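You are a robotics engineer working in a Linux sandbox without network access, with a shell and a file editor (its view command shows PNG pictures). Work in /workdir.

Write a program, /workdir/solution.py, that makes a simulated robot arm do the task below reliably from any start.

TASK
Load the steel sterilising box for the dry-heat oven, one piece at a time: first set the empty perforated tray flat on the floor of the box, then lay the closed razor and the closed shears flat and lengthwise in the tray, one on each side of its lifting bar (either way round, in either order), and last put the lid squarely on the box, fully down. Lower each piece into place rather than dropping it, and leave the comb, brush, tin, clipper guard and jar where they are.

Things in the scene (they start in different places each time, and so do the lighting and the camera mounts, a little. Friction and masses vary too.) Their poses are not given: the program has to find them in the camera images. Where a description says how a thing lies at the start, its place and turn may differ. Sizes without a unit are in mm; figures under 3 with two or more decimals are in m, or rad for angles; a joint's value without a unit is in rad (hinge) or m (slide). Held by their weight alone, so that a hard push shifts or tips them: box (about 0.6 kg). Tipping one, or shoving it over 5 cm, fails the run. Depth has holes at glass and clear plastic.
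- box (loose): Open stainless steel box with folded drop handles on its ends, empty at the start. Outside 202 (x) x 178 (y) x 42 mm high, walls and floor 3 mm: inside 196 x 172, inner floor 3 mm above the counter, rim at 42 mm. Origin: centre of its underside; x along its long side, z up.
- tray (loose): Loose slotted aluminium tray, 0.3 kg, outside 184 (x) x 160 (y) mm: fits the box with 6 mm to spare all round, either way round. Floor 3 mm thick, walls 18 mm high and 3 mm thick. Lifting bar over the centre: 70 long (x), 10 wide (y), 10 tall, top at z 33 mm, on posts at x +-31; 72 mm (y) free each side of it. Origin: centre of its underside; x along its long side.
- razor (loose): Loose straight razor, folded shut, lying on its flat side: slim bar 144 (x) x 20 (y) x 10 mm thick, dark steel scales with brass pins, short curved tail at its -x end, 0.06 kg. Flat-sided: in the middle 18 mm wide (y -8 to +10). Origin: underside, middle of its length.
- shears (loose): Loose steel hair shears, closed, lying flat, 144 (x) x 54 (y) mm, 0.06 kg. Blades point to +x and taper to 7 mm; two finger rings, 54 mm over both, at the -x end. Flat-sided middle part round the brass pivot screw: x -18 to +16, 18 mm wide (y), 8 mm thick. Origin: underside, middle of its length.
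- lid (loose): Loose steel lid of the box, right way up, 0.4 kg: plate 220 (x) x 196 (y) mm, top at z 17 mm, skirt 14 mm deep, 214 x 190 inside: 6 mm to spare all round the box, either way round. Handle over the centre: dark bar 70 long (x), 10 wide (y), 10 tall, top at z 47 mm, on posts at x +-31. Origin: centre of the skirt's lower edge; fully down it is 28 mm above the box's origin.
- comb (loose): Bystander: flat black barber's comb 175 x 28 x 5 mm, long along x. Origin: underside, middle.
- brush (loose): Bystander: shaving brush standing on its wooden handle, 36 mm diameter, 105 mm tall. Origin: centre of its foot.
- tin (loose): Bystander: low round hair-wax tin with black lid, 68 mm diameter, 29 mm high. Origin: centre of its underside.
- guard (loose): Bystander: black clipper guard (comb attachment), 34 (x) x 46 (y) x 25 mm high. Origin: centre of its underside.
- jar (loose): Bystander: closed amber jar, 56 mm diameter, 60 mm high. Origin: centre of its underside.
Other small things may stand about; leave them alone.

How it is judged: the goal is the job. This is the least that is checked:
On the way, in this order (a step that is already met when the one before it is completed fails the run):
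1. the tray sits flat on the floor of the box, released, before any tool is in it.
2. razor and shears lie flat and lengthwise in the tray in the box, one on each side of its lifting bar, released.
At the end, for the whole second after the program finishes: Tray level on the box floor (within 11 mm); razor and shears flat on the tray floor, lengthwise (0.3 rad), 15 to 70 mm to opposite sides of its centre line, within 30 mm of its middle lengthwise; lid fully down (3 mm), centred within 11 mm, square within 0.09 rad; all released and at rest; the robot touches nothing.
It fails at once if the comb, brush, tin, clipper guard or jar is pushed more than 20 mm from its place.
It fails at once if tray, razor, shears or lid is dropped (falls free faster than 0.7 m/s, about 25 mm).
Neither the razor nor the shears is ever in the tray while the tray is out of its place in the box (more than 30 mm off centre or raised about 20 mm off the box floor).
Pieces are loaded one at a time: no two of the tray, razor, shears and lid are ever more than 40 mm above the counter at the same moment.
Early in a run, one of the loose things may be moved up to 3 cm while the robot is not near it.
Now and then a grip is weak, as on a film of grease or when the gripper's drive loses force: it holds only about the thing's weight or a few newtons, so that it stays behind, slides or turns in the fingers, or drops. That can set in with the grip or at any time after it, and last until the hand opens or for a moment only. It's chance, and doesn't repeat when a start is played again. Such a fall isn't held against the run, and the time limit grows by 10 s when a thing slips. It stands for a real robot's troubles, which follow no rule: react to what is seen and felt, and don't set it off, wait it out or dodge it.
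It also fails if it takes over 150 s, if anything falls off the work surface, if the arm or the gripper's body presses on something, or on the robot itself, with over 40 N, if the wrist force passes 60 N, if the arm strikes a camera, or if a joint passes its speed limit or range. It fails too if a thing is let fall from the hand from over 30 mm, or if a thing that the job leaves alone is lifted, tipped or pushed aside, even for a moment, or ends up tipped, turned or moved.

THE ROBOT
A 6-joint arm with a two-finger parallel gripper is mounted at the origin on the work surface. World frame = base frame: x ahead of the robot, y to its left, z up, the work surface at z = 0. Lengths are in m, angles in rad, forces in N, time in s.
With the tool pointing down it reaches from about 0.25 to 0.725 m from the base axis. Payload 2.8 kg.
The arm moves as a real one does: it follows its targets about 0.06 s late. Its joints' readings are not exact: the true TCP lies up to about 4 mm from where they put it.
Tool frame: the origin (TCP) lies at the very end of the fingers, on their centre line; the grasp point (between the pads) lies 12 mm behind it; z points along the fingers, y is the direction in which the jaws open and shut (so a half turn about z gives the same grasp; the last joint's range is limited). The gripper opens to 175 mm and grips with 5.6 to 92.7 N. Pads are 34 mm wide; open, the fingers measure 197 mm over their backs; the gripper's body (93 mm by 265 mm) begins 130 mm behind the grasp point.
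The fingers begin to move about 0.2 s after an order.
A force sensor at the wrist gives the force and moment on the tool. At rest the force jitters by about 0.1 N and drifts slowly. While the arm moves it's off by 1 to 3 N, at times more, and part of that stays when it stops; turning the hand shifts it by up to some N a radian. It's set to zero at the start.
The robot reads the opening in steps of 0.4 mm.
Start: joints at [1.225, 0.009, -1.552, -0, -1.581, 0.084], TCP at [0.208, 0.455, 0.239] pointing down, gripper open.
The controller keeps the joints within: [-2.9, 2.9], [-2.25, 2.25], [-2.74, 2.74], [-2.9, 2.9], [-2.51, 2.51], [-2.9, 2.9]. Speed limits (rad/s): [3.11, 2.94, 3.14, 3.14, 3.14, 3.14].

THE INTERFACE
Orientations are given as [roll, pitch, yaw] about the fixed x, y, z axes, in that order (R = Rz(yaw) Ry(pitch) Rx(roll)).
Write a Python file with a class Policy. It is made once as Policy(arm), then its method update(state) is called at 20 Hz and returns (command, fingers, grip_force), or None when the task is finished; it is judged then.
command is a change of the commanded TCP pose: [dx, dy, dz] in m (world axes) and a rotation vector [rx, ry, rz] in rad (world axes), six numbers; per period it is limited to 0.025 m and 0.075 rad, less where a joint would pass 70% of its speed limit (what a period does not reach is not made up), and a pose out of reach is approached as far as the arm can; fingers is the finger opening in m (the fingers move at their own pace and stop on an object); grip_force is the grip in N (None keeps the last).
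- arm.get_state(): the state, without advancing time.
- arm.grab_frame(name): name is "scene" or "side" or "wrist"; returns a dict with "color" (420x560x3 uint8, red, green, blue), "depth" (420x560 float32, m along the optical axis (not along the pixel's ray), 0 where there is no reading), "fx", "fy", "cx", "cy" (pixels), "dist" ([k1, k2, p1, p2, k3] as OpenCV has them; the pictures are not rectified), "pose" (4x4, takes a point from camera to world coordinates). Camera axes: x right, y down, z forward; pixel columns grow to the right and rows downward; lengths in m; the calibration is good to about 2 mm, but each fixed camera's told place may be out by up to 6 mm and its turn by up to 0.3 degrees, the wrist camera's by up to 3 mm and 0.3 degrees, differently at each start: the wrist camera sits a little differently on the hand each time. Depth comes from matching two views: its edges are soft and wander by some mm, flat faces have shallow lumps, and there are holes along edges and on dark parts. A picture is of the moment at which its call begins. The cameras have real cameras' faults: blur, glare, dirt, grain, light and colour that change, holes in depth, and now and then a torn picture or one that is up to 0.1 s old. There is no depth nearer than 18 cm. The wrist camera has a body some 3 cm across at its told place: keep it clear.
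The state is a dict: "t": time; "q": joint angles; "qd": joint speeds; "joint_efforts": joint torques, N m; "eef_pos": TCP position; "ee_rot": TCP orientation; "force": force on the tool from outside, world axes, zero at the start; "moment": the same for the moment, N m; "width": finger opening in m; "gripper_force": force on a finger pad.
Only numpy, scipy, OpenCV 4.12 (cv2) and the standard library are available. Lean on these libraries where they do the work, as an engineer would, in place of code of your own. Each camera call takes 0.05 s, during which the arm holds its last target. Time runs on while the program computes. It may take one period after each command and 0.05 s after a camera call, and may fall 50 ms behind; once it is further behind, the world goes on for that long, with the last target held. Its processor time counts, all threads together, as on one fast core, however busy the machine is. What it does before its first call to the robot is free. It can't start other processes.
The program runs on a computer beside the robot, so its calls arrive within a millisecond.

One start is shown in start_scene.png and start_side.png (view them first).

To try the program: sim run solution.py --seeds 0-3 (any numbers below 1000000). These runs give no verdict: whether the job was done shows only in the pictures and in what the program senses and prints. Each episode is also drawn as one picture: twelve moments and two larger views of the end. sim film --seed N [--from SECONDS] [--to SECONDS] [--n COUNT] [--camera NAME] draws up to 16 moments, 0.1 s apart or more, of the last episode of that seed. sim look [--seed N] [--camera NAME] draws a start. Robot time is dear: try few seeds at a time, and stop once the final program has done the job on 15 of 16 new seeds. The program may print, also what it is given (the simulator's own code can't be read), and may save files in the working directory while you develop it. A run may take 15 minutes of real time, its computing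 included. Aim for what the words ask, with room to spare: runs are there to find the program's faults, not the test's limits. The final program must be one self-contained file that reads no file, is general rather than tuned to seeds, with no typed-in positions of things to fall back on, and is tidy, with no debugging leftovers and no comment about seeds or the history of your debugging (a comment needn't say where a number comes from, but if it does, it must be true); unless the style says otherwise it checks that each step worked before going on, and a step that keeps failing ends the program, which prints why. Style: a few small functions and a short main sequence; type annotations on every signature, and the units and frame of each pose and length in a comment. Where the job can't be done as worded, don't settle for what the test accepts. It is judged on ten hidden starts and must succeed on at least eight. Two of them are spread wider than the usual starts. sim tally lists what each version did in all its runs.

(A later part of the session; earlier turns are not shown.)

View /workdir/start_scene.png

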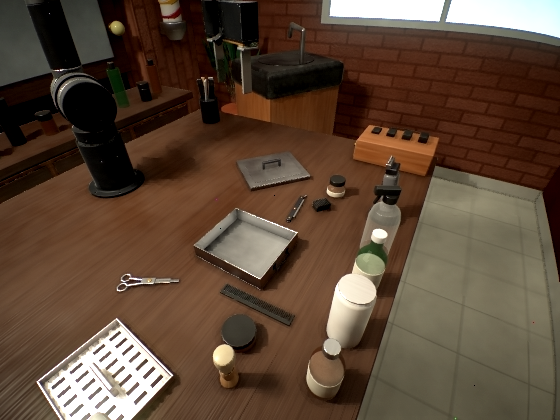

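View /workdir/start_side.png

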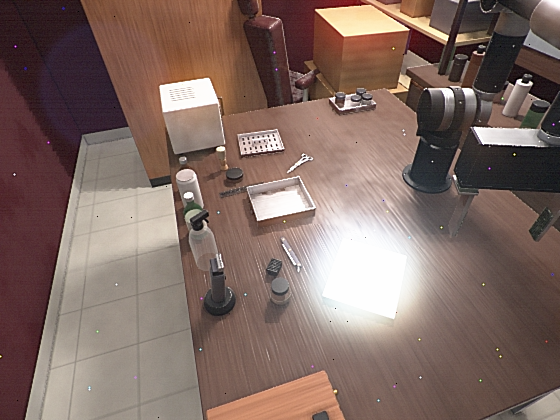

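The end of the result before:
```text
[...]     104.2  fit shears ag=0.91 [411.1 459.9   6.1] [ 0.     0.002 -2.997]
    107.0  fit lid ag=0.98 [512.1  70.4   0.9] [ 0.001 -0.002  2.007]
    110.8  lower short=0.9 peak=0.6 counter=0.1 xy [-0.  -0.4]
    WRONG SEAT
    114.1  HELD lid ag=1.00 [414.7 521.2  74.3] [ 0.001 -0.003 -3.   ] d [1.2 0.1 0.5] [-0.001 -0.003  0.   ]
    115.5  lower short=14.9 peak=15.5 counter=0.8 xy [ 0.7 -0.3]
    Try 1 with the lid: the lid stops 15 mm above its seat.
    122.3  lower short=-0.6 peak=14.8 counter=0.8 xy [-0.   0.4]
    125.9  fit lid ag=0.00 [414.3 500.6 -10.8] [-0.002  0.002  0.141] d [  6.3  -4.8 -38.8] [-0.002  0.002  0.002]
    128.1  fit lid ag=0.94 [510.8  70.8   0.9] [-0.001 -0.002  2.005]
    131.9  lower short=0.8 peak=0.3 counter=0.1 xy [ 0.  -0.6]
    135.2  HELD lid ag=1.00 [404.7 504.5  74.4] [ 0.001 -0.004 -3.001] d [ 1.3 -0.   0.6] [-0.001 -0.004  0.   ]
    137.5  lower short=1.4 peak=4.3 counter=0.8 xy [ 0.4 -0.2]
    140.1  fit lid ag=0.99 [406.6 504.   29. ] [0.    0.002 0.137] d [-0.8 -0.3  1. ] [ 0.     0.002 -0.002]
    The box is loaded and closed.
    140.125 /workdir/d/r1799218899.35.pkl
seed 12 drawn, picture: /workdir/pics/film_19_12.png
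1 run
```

```bash
cd /workdir; md5sum solution.py; sim run solution.py --seeds 100-107
```

```text
e7ef390ce3ee84eb49830624cd724d60  solution.py
seed 100: ran (76.83 s, 5.03 s of it while the program computed)
  peaks (forces smoothed over 0.04 s; joint_speed as a share of its limit): {'wrist_N': 20.49, 'joint_speed': 0.63}
  printed:
    The box is loaded and closed.
seed 101: ran (72.67 s, 5.17 s of it while the program computed)
  peaks (forces smoothed over 0.04 s; joint_speed as a share of its limit): {'wrist_N': 18.0, 'joint_speed': 0.56}
  printed:
    The box is loaded and closed.
seed 102: ran (91.47 s, 6.77 s of it while the program computed)
  peaks (forces smoothed over 0.04 s; joint_speed as a share of its limit): {'wrist_N': 11.73, 'joint_speed': 0.6}
  printed:
    The box is loaded and closed.
seed 103: ran (88.13 s, 5.63 s of it while the program computed)
  peaks (forces smoothed over 0.04 s; joint_speed as a share of its limit): {'wrist_N': 13.93, 'joint_speed': 0.61}
  printed:
    Try 1 with the tray: the tray slipped from the fingers.
    The box is loaded and closed.
seed 104: ran (89.13 s, 6.38 s of it while the program computed)
  peaks (forces smoothed over 0.04 s; joint_speed as a share of its limit): {'wrist_N': 19.02, 'joint_speed': 0.58}
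  printed:
    Try 1 with the shears: the shears slipped from the fingers.
    The box is loaded and closed.
seed 105: ran (88.67 s, 5.32 s of it while the program computed)
  peaks (forces smoothed over 0.04 s; joint_speed as a share of its limit): {'wrist_N': 17.5, 'joint_speed': 0.45}
  printed:
    Try 1 with the lid: the lid slipped from the fingers.
    The box is loaded and closed.
seed 106: ran (79.83 s, 5.18 s of it while the program computed)
  peaks (forces smoothed over 0.04 s; joint_speed as a share of its limit): {'wrist_N': 18.23, 'joint_speed': 0.62}
  printed:
    The box is loaded and closed.
seed 107: ran (74.58 s, 5.43 s of it while the program computed)
  peaks (forces smoothed over 0.04 s; joint_speed as a share of its limit): {'wrist_N': 13.05, 'joint_speed': 0.59}
  printed:
    The box is loaded and closed.
seed 100 drawn, picture: /workdir/pics/film_27_100.png
seed 101 drawn, picture: /workdir/pics/film_27_101.png
seed 102 drawn, picture: /workdir/pics/film_27_102.png
seed 103 drawn, picture: /workdir/pics/film_27_103.png
seed 104 drawn, picture: /workdir/pics/film_27_104.png
seed 105 drawn, picture: /workdir/pics/film_27_105.png
seed 106 drawn, picture: /workdir/pics/film_27_106.png
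seed 107 drawn, picture: /workdir/pics/film_27_107.png
8 run
```

```bash
cd /workdir; cat > mo.py <<'E'
import cv2,sys,glob,numpy as np
rows=[]
for s in sys.argv[2:]:
    im=cv2.imread(sorted(glob.glob(f'pics/film_*_{s}.png'))[-1]);T=lambda i:im[i//4*225:i//4*225+225,i%4*300:i%4*300+300]
    r=np.hstack([T(0),T(1),T(9),T(10),T(11),cv2.resize(im[675:,:600],(300,225))]);cv2.putText(r,s,(5,215),0,.6,(0,255,255),2);rows.append(r)
cv2.imwrite(sys.argv[1],np.vstack(rows))
E
python3 mo.py m.png 100 101 102 103; python3 mo.py m2.png 104 105 106 107
```

View /workdir/m.png

View /workdir/m2.png

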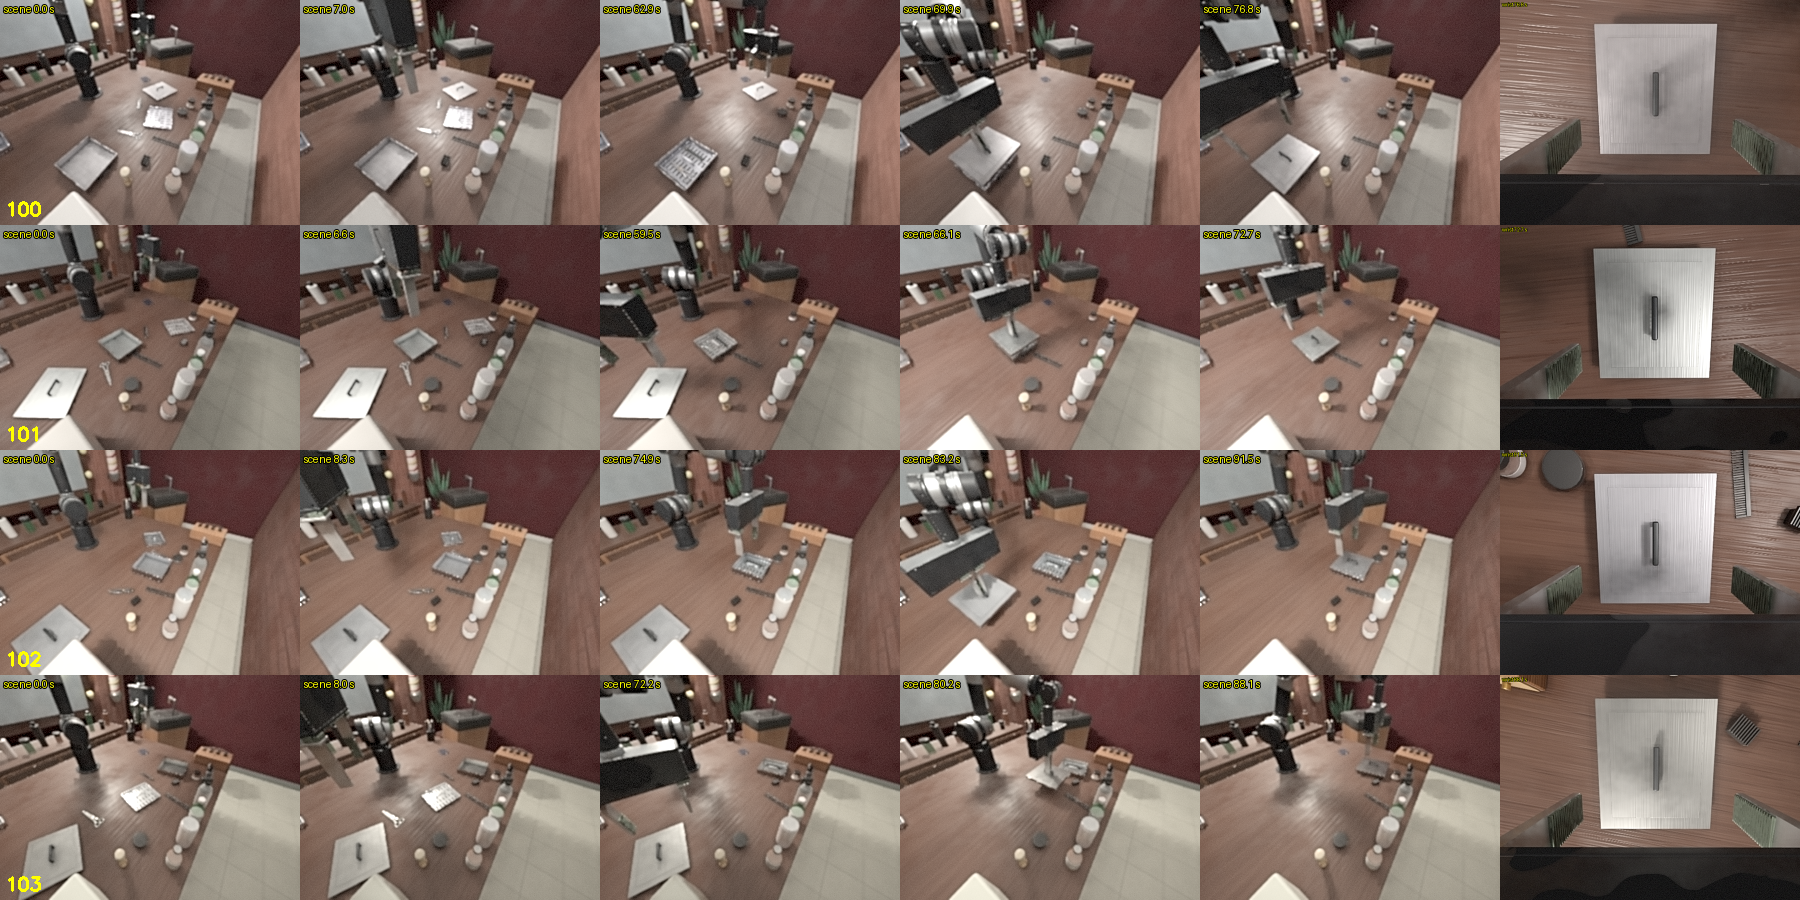

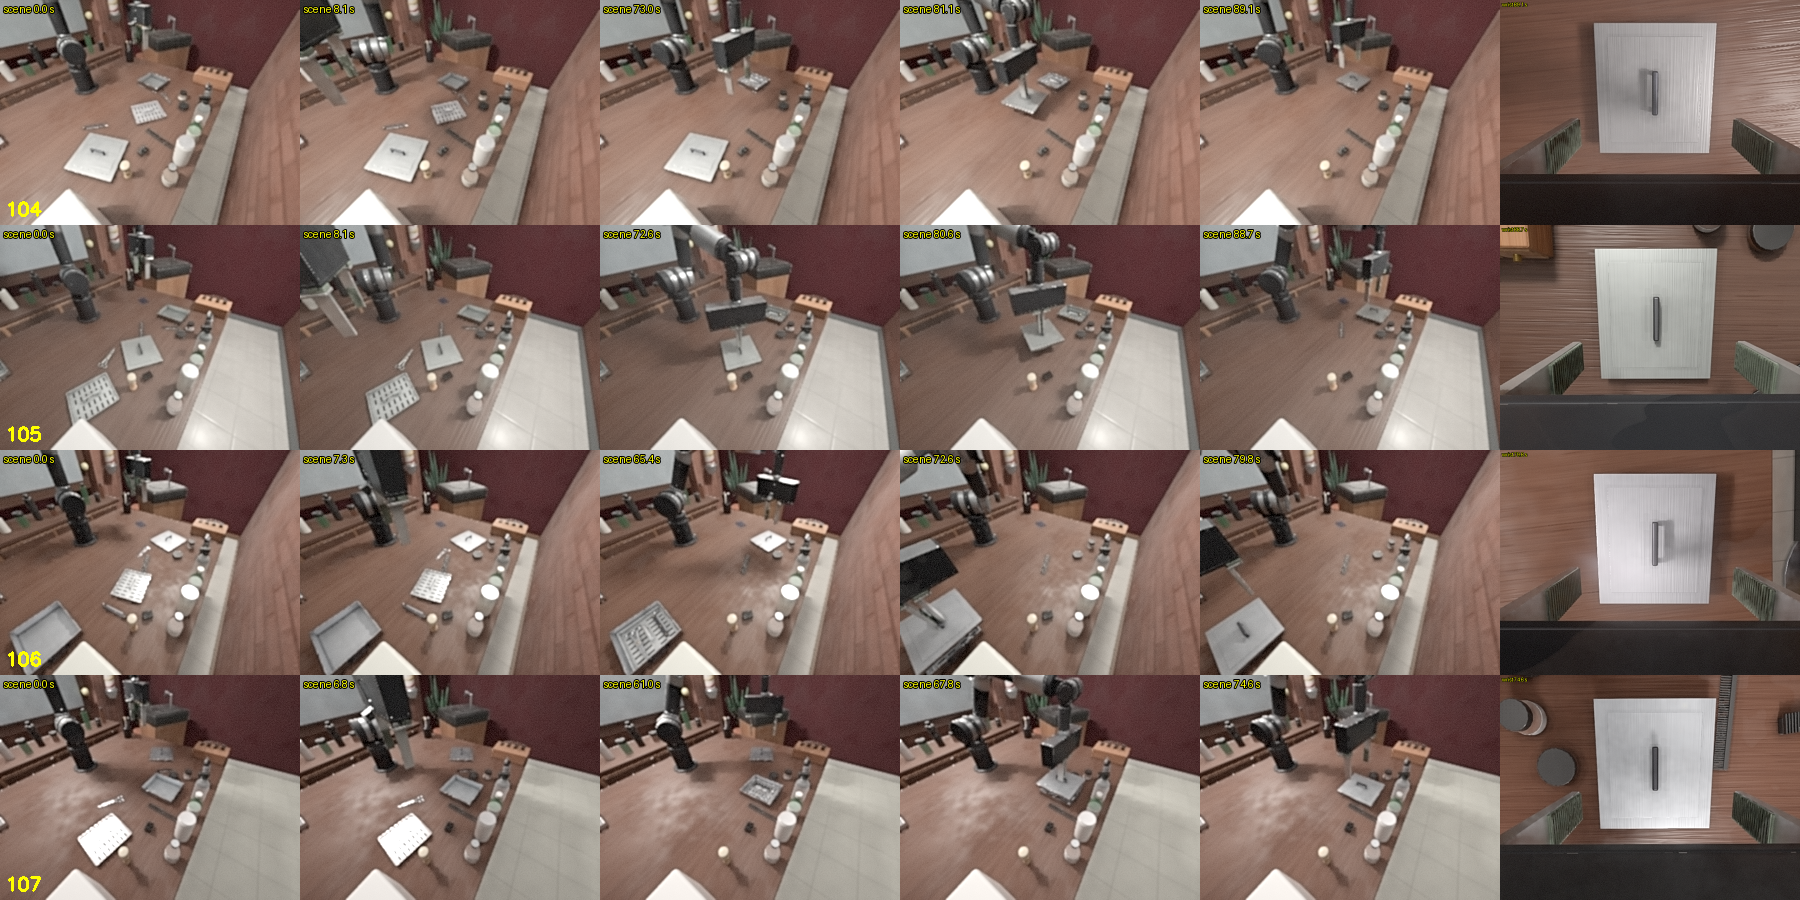

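```bash
cd /workdir; sim film --seed 105 --from 58 --to 68 --n 6 --camera wrist; sim film --seed 106 --from 57 --to 66 --n 6 --camera wrist; sim film --seed 102 --from 12 --to 80 --n 16 --camera wrist
```

```text
picture: /workdir/pics/part_1_105.png
picture: /workdir/pics/part_2_106.png
picture: /workdir/pics/part_3_102.png
```

```bash
cd /workdir; python3 -c "
import cv2,numpy as np
cv2.imwrite('m.png',np.vstack([cv2.imread('pics/part_1_105.png'),cv2.imread('pics/part_2_106.png')]))"
```

View /workdir/m.png

View /workdir/pics/part_3_102.png

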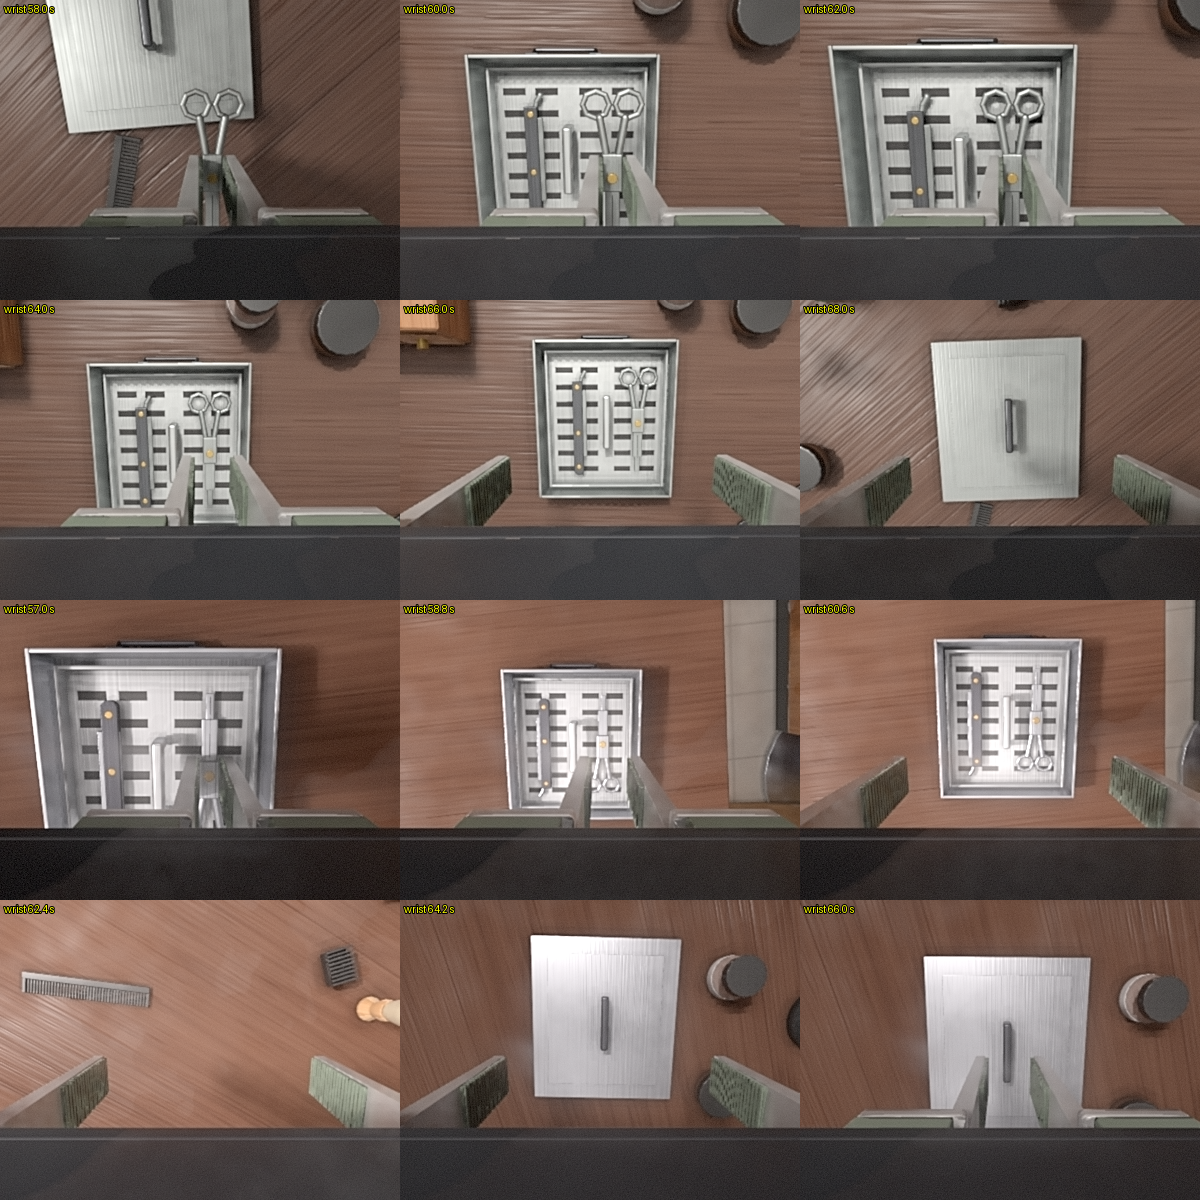

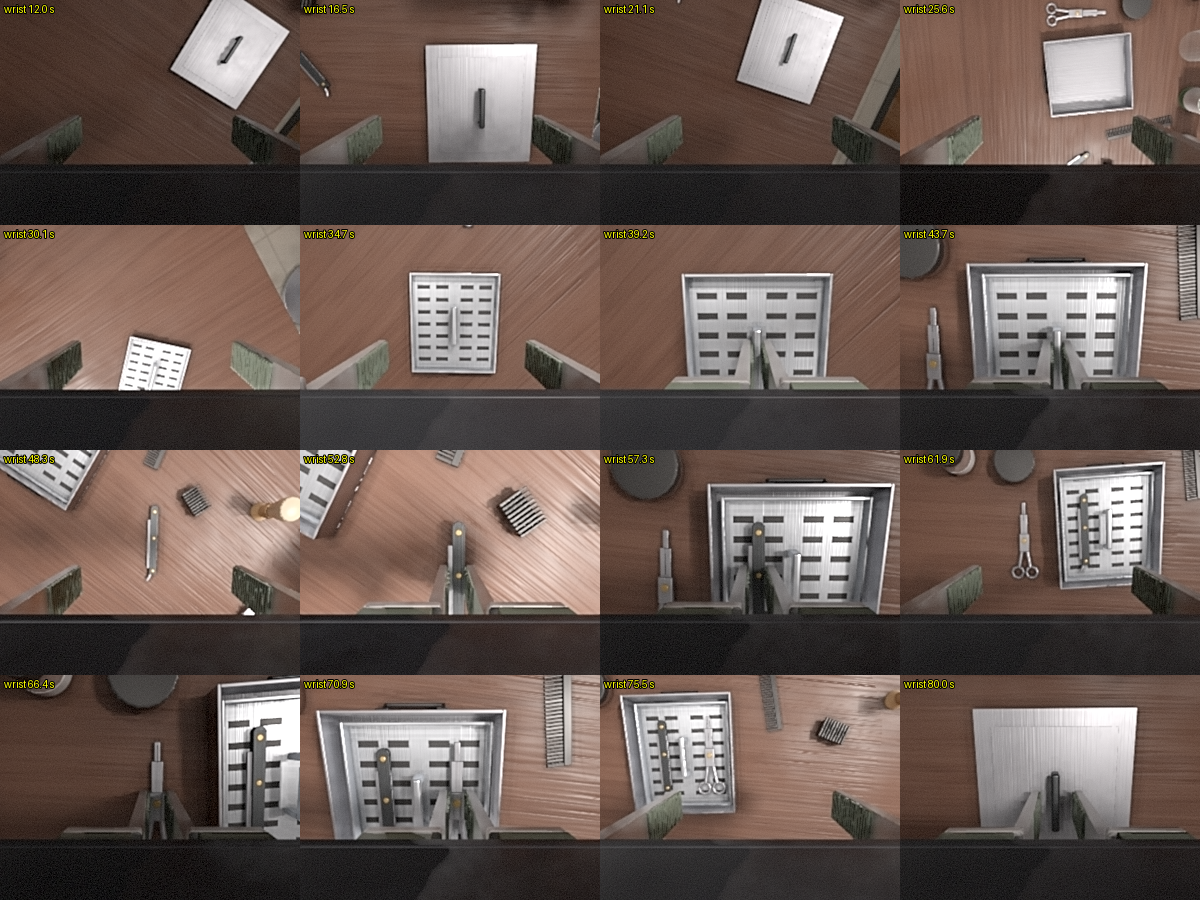

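```bash
cd /workdir; sim run solution.py --seeds 108-115 | grep -v drawn; python3 mo.py m.png 108 109 110 111; python3 mo.py m2.png 112 113 114 115
```

View /workdir/m.png

View /workdir/m2.png

```text
seed 108: ran (74.74 s, 5.19 s of it while the program computed)
  peaks (forces smoothed over 0.04 s; joint_speed as a share of its limit): {'wrist_N': 12.4, 'joint_speed': 0.54}
  printed:
    The box is loaded and closed.
seed 109: ran (89.67 s, 5.52 s of it while the program computed)
  peaks (forces smoothed over 0.04 s; joint_speed as a share of its limit): {'wrist_N': 17.28, 'joint_speed': 0.51}
  printed:
    Try 1 with the tray: the tray slipped from the fingers.
    The box is loaded and closed.
seed 110: ran (94.16 s, 6.36 s of it while the program computed)
  peaks (forces smoothed over 0.04 s; joint_speed as a share of its limit): {'wrist_N': 19.48, 'joint_speed': 0.51}
  printed:
    The box is loaded and closed.
seed 111: ran (81.47 s, 5.22 s of it while the program computed)
  peaks (forces smoothed over 0.04 s; joint_speed as a share of its limit): {'wrist_N': 12.65, 'joint_speed': 0.52}
  printed:
    The box is loaded and closed.
seed 112: ran (90.98 s, 5.98 s of it while the program computed)
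  peaks (forces smoothed over 0.04 s; joint_speed as a share of its limit): {'wrist_N': 13.58, 'joint_speed': 0.63}
  printed:
    The box is loaded and closed.
seed 113: ran (80.69 s, 4.94 s of it while the program computed)
  peaks (forces smoothed over 0.04 s; joint_speed as a share of its limit): {'wrist_N': 14.87, 'joint_speed': 0.45}
  printed:
    The box is loaded and closed.
seed 114: ran (83.7 s, 5.2 s of it while the program computed)
  peaks (forces smoothed over 0.04 s; joint_speed as a share of its limit): {'wrist_N': 19.49, 'joint_speed': 0.56}
  printed:
    The box is loaded and closed.
seed 115: ran (85.89 s, 5.24 s of it while the program computed)
  peaks (forces smoothed over 0.04 s; joint_speed as a share of its limit): {'wrist_N': 14.07, 'joint_speed': 0.45}
  printed:
    Try 1 with the tray: the tray slipped from the fingers.
    The box is loaded and closed.
8 run
```

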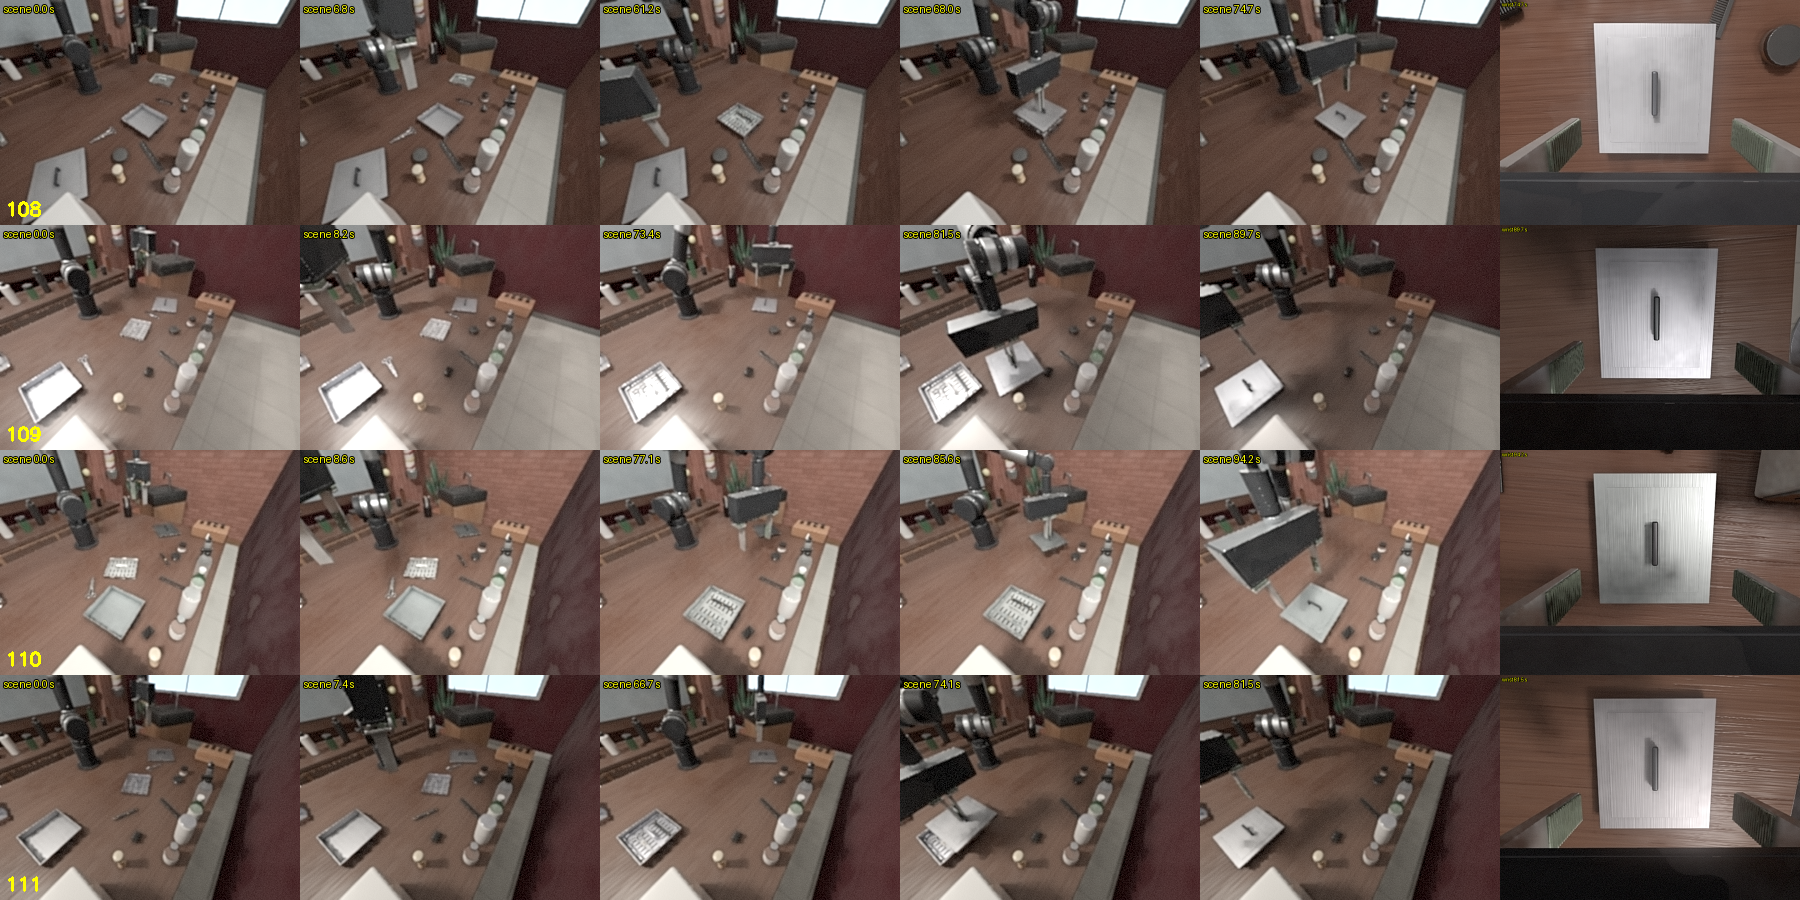

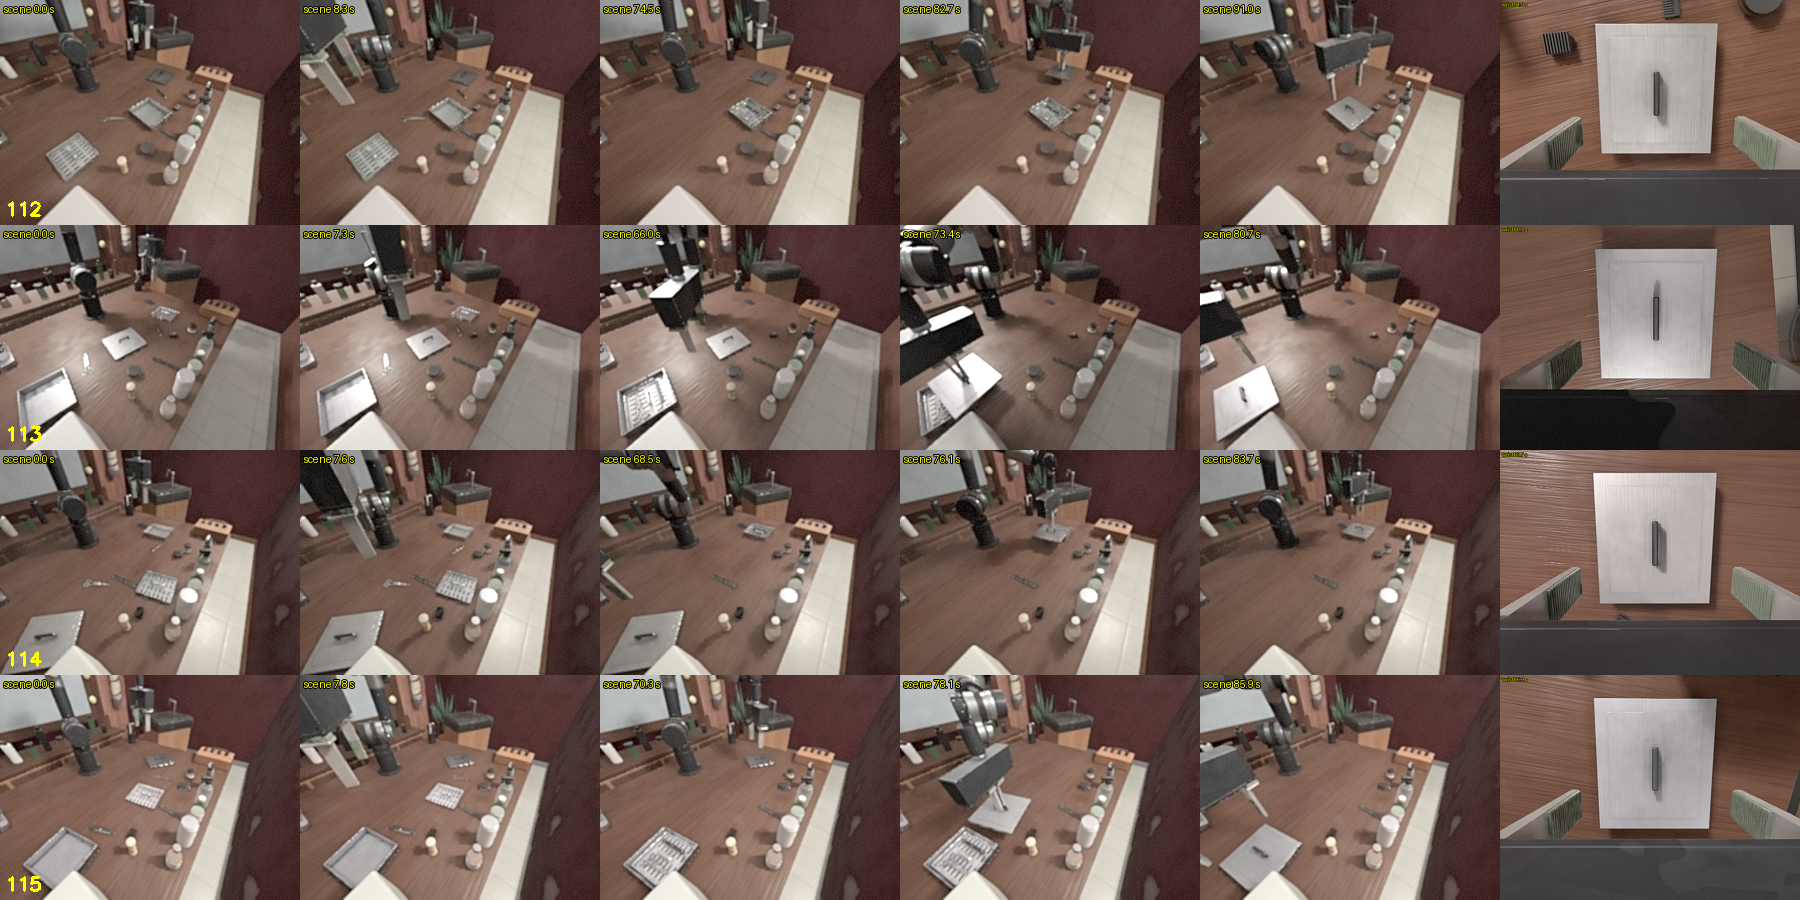

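```bash
cd /workdir; sim film --seed 110 --from 58 --to 86 --n 8 --camera wrist; sim film --seed 112 --from 54 --to 82 --n 8 --camera wrist; python3 -c "
import cv2,numpy as np,glob
cv2.imwrite('m.png',np.vstack([cv2.imread(glob.glob(f'pics/part_*_{s}.png')[0]) for s in (110,112)]))"; md5sum solution.py; wc -l solution.py; grep -n -i "seed\|debug\|open(" solution.py; sim tally | tail -8
```

View /workdir/m.png

```text
picture: /workdir/pics/part_4_110.png
picture: /workdir/pics/part_5_112.png
e7ef390ce3ee84eb49830624cd724d60  solution.py
766 solution.py
version 5, dev.py: 4 runs, on seeds 6-9; peak wrist force 16 N, highest fall 0 mm, largest shift of a thing to be left alone 0 mm
version 6, i1.py: 1 runs, on seeds 9; peak wrist force 6 N, highest fall 20 mm, largest shift of a thing to be left alone 0 mm
version 7, i1.py: 1 runs, on seeds 9; peak wrist force 13 N, highest fall 37 mm, largest shift of a thing to be left alone 0 mm
version 8, i2.py: 1 runs, on seeds 7; peak wrist force 16 N, highest fall 34 mm, largest shift of a thing to be left alone 0 mm
version 9, i1.py: 1 runs, on seeds 10; peak wrist force 18 N, highest fall 26 mm, largest shift of a thing to be left alone 0 mm
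version 10, i2.py: 1 runs, on seeds 11; peak wrist force 19 N, highest fall 50 mm, largest shift of a thing to be left alone 0 mm
version 11, i1.py: 1 runs, on seeds 12; peak wrist force 21 N, highest fall 0 mm, largest shift of a thing to be left alone 0 mm
version 12, solution.py as it stands: 16 runs, on seeds 100-115; peak wrist force 20 N, highest fall 0 mm, largest shift of a thing to be left alone 0 mm
```

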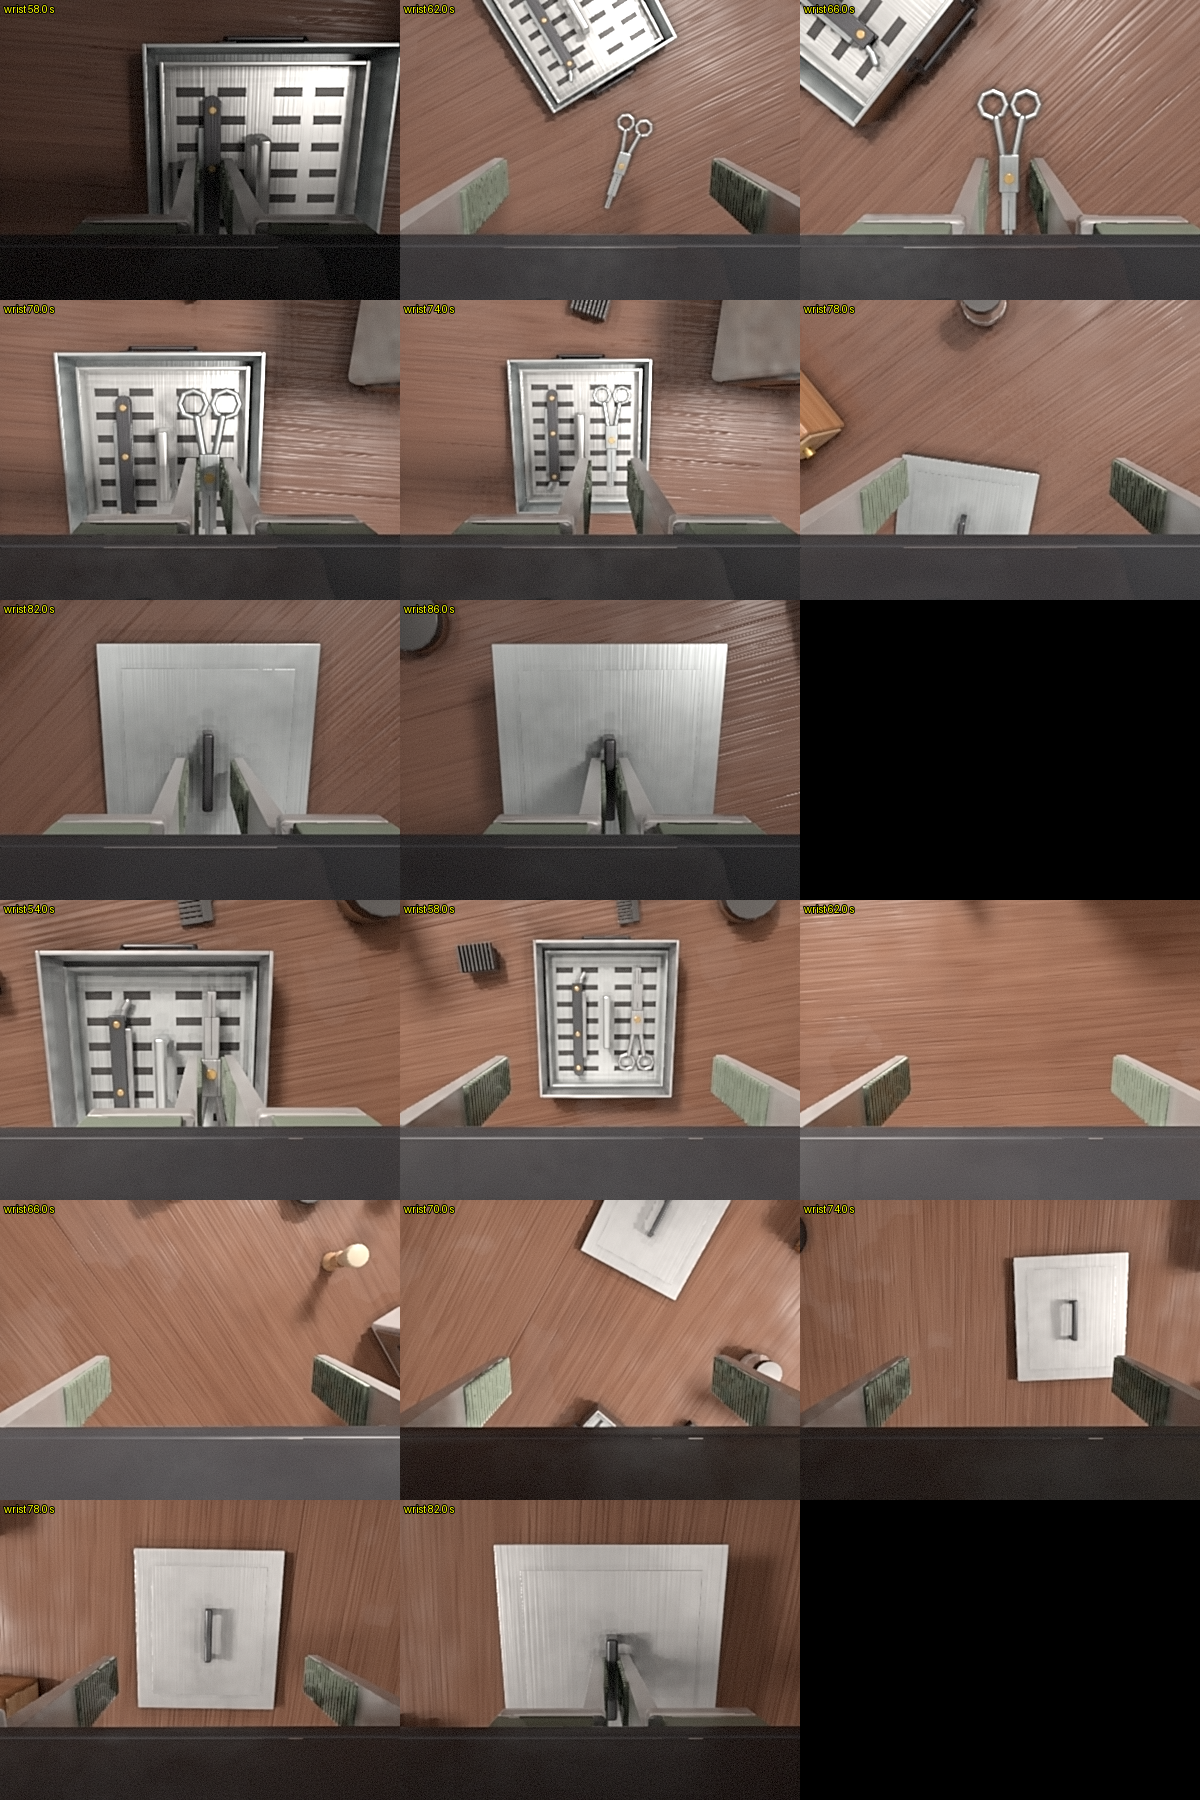

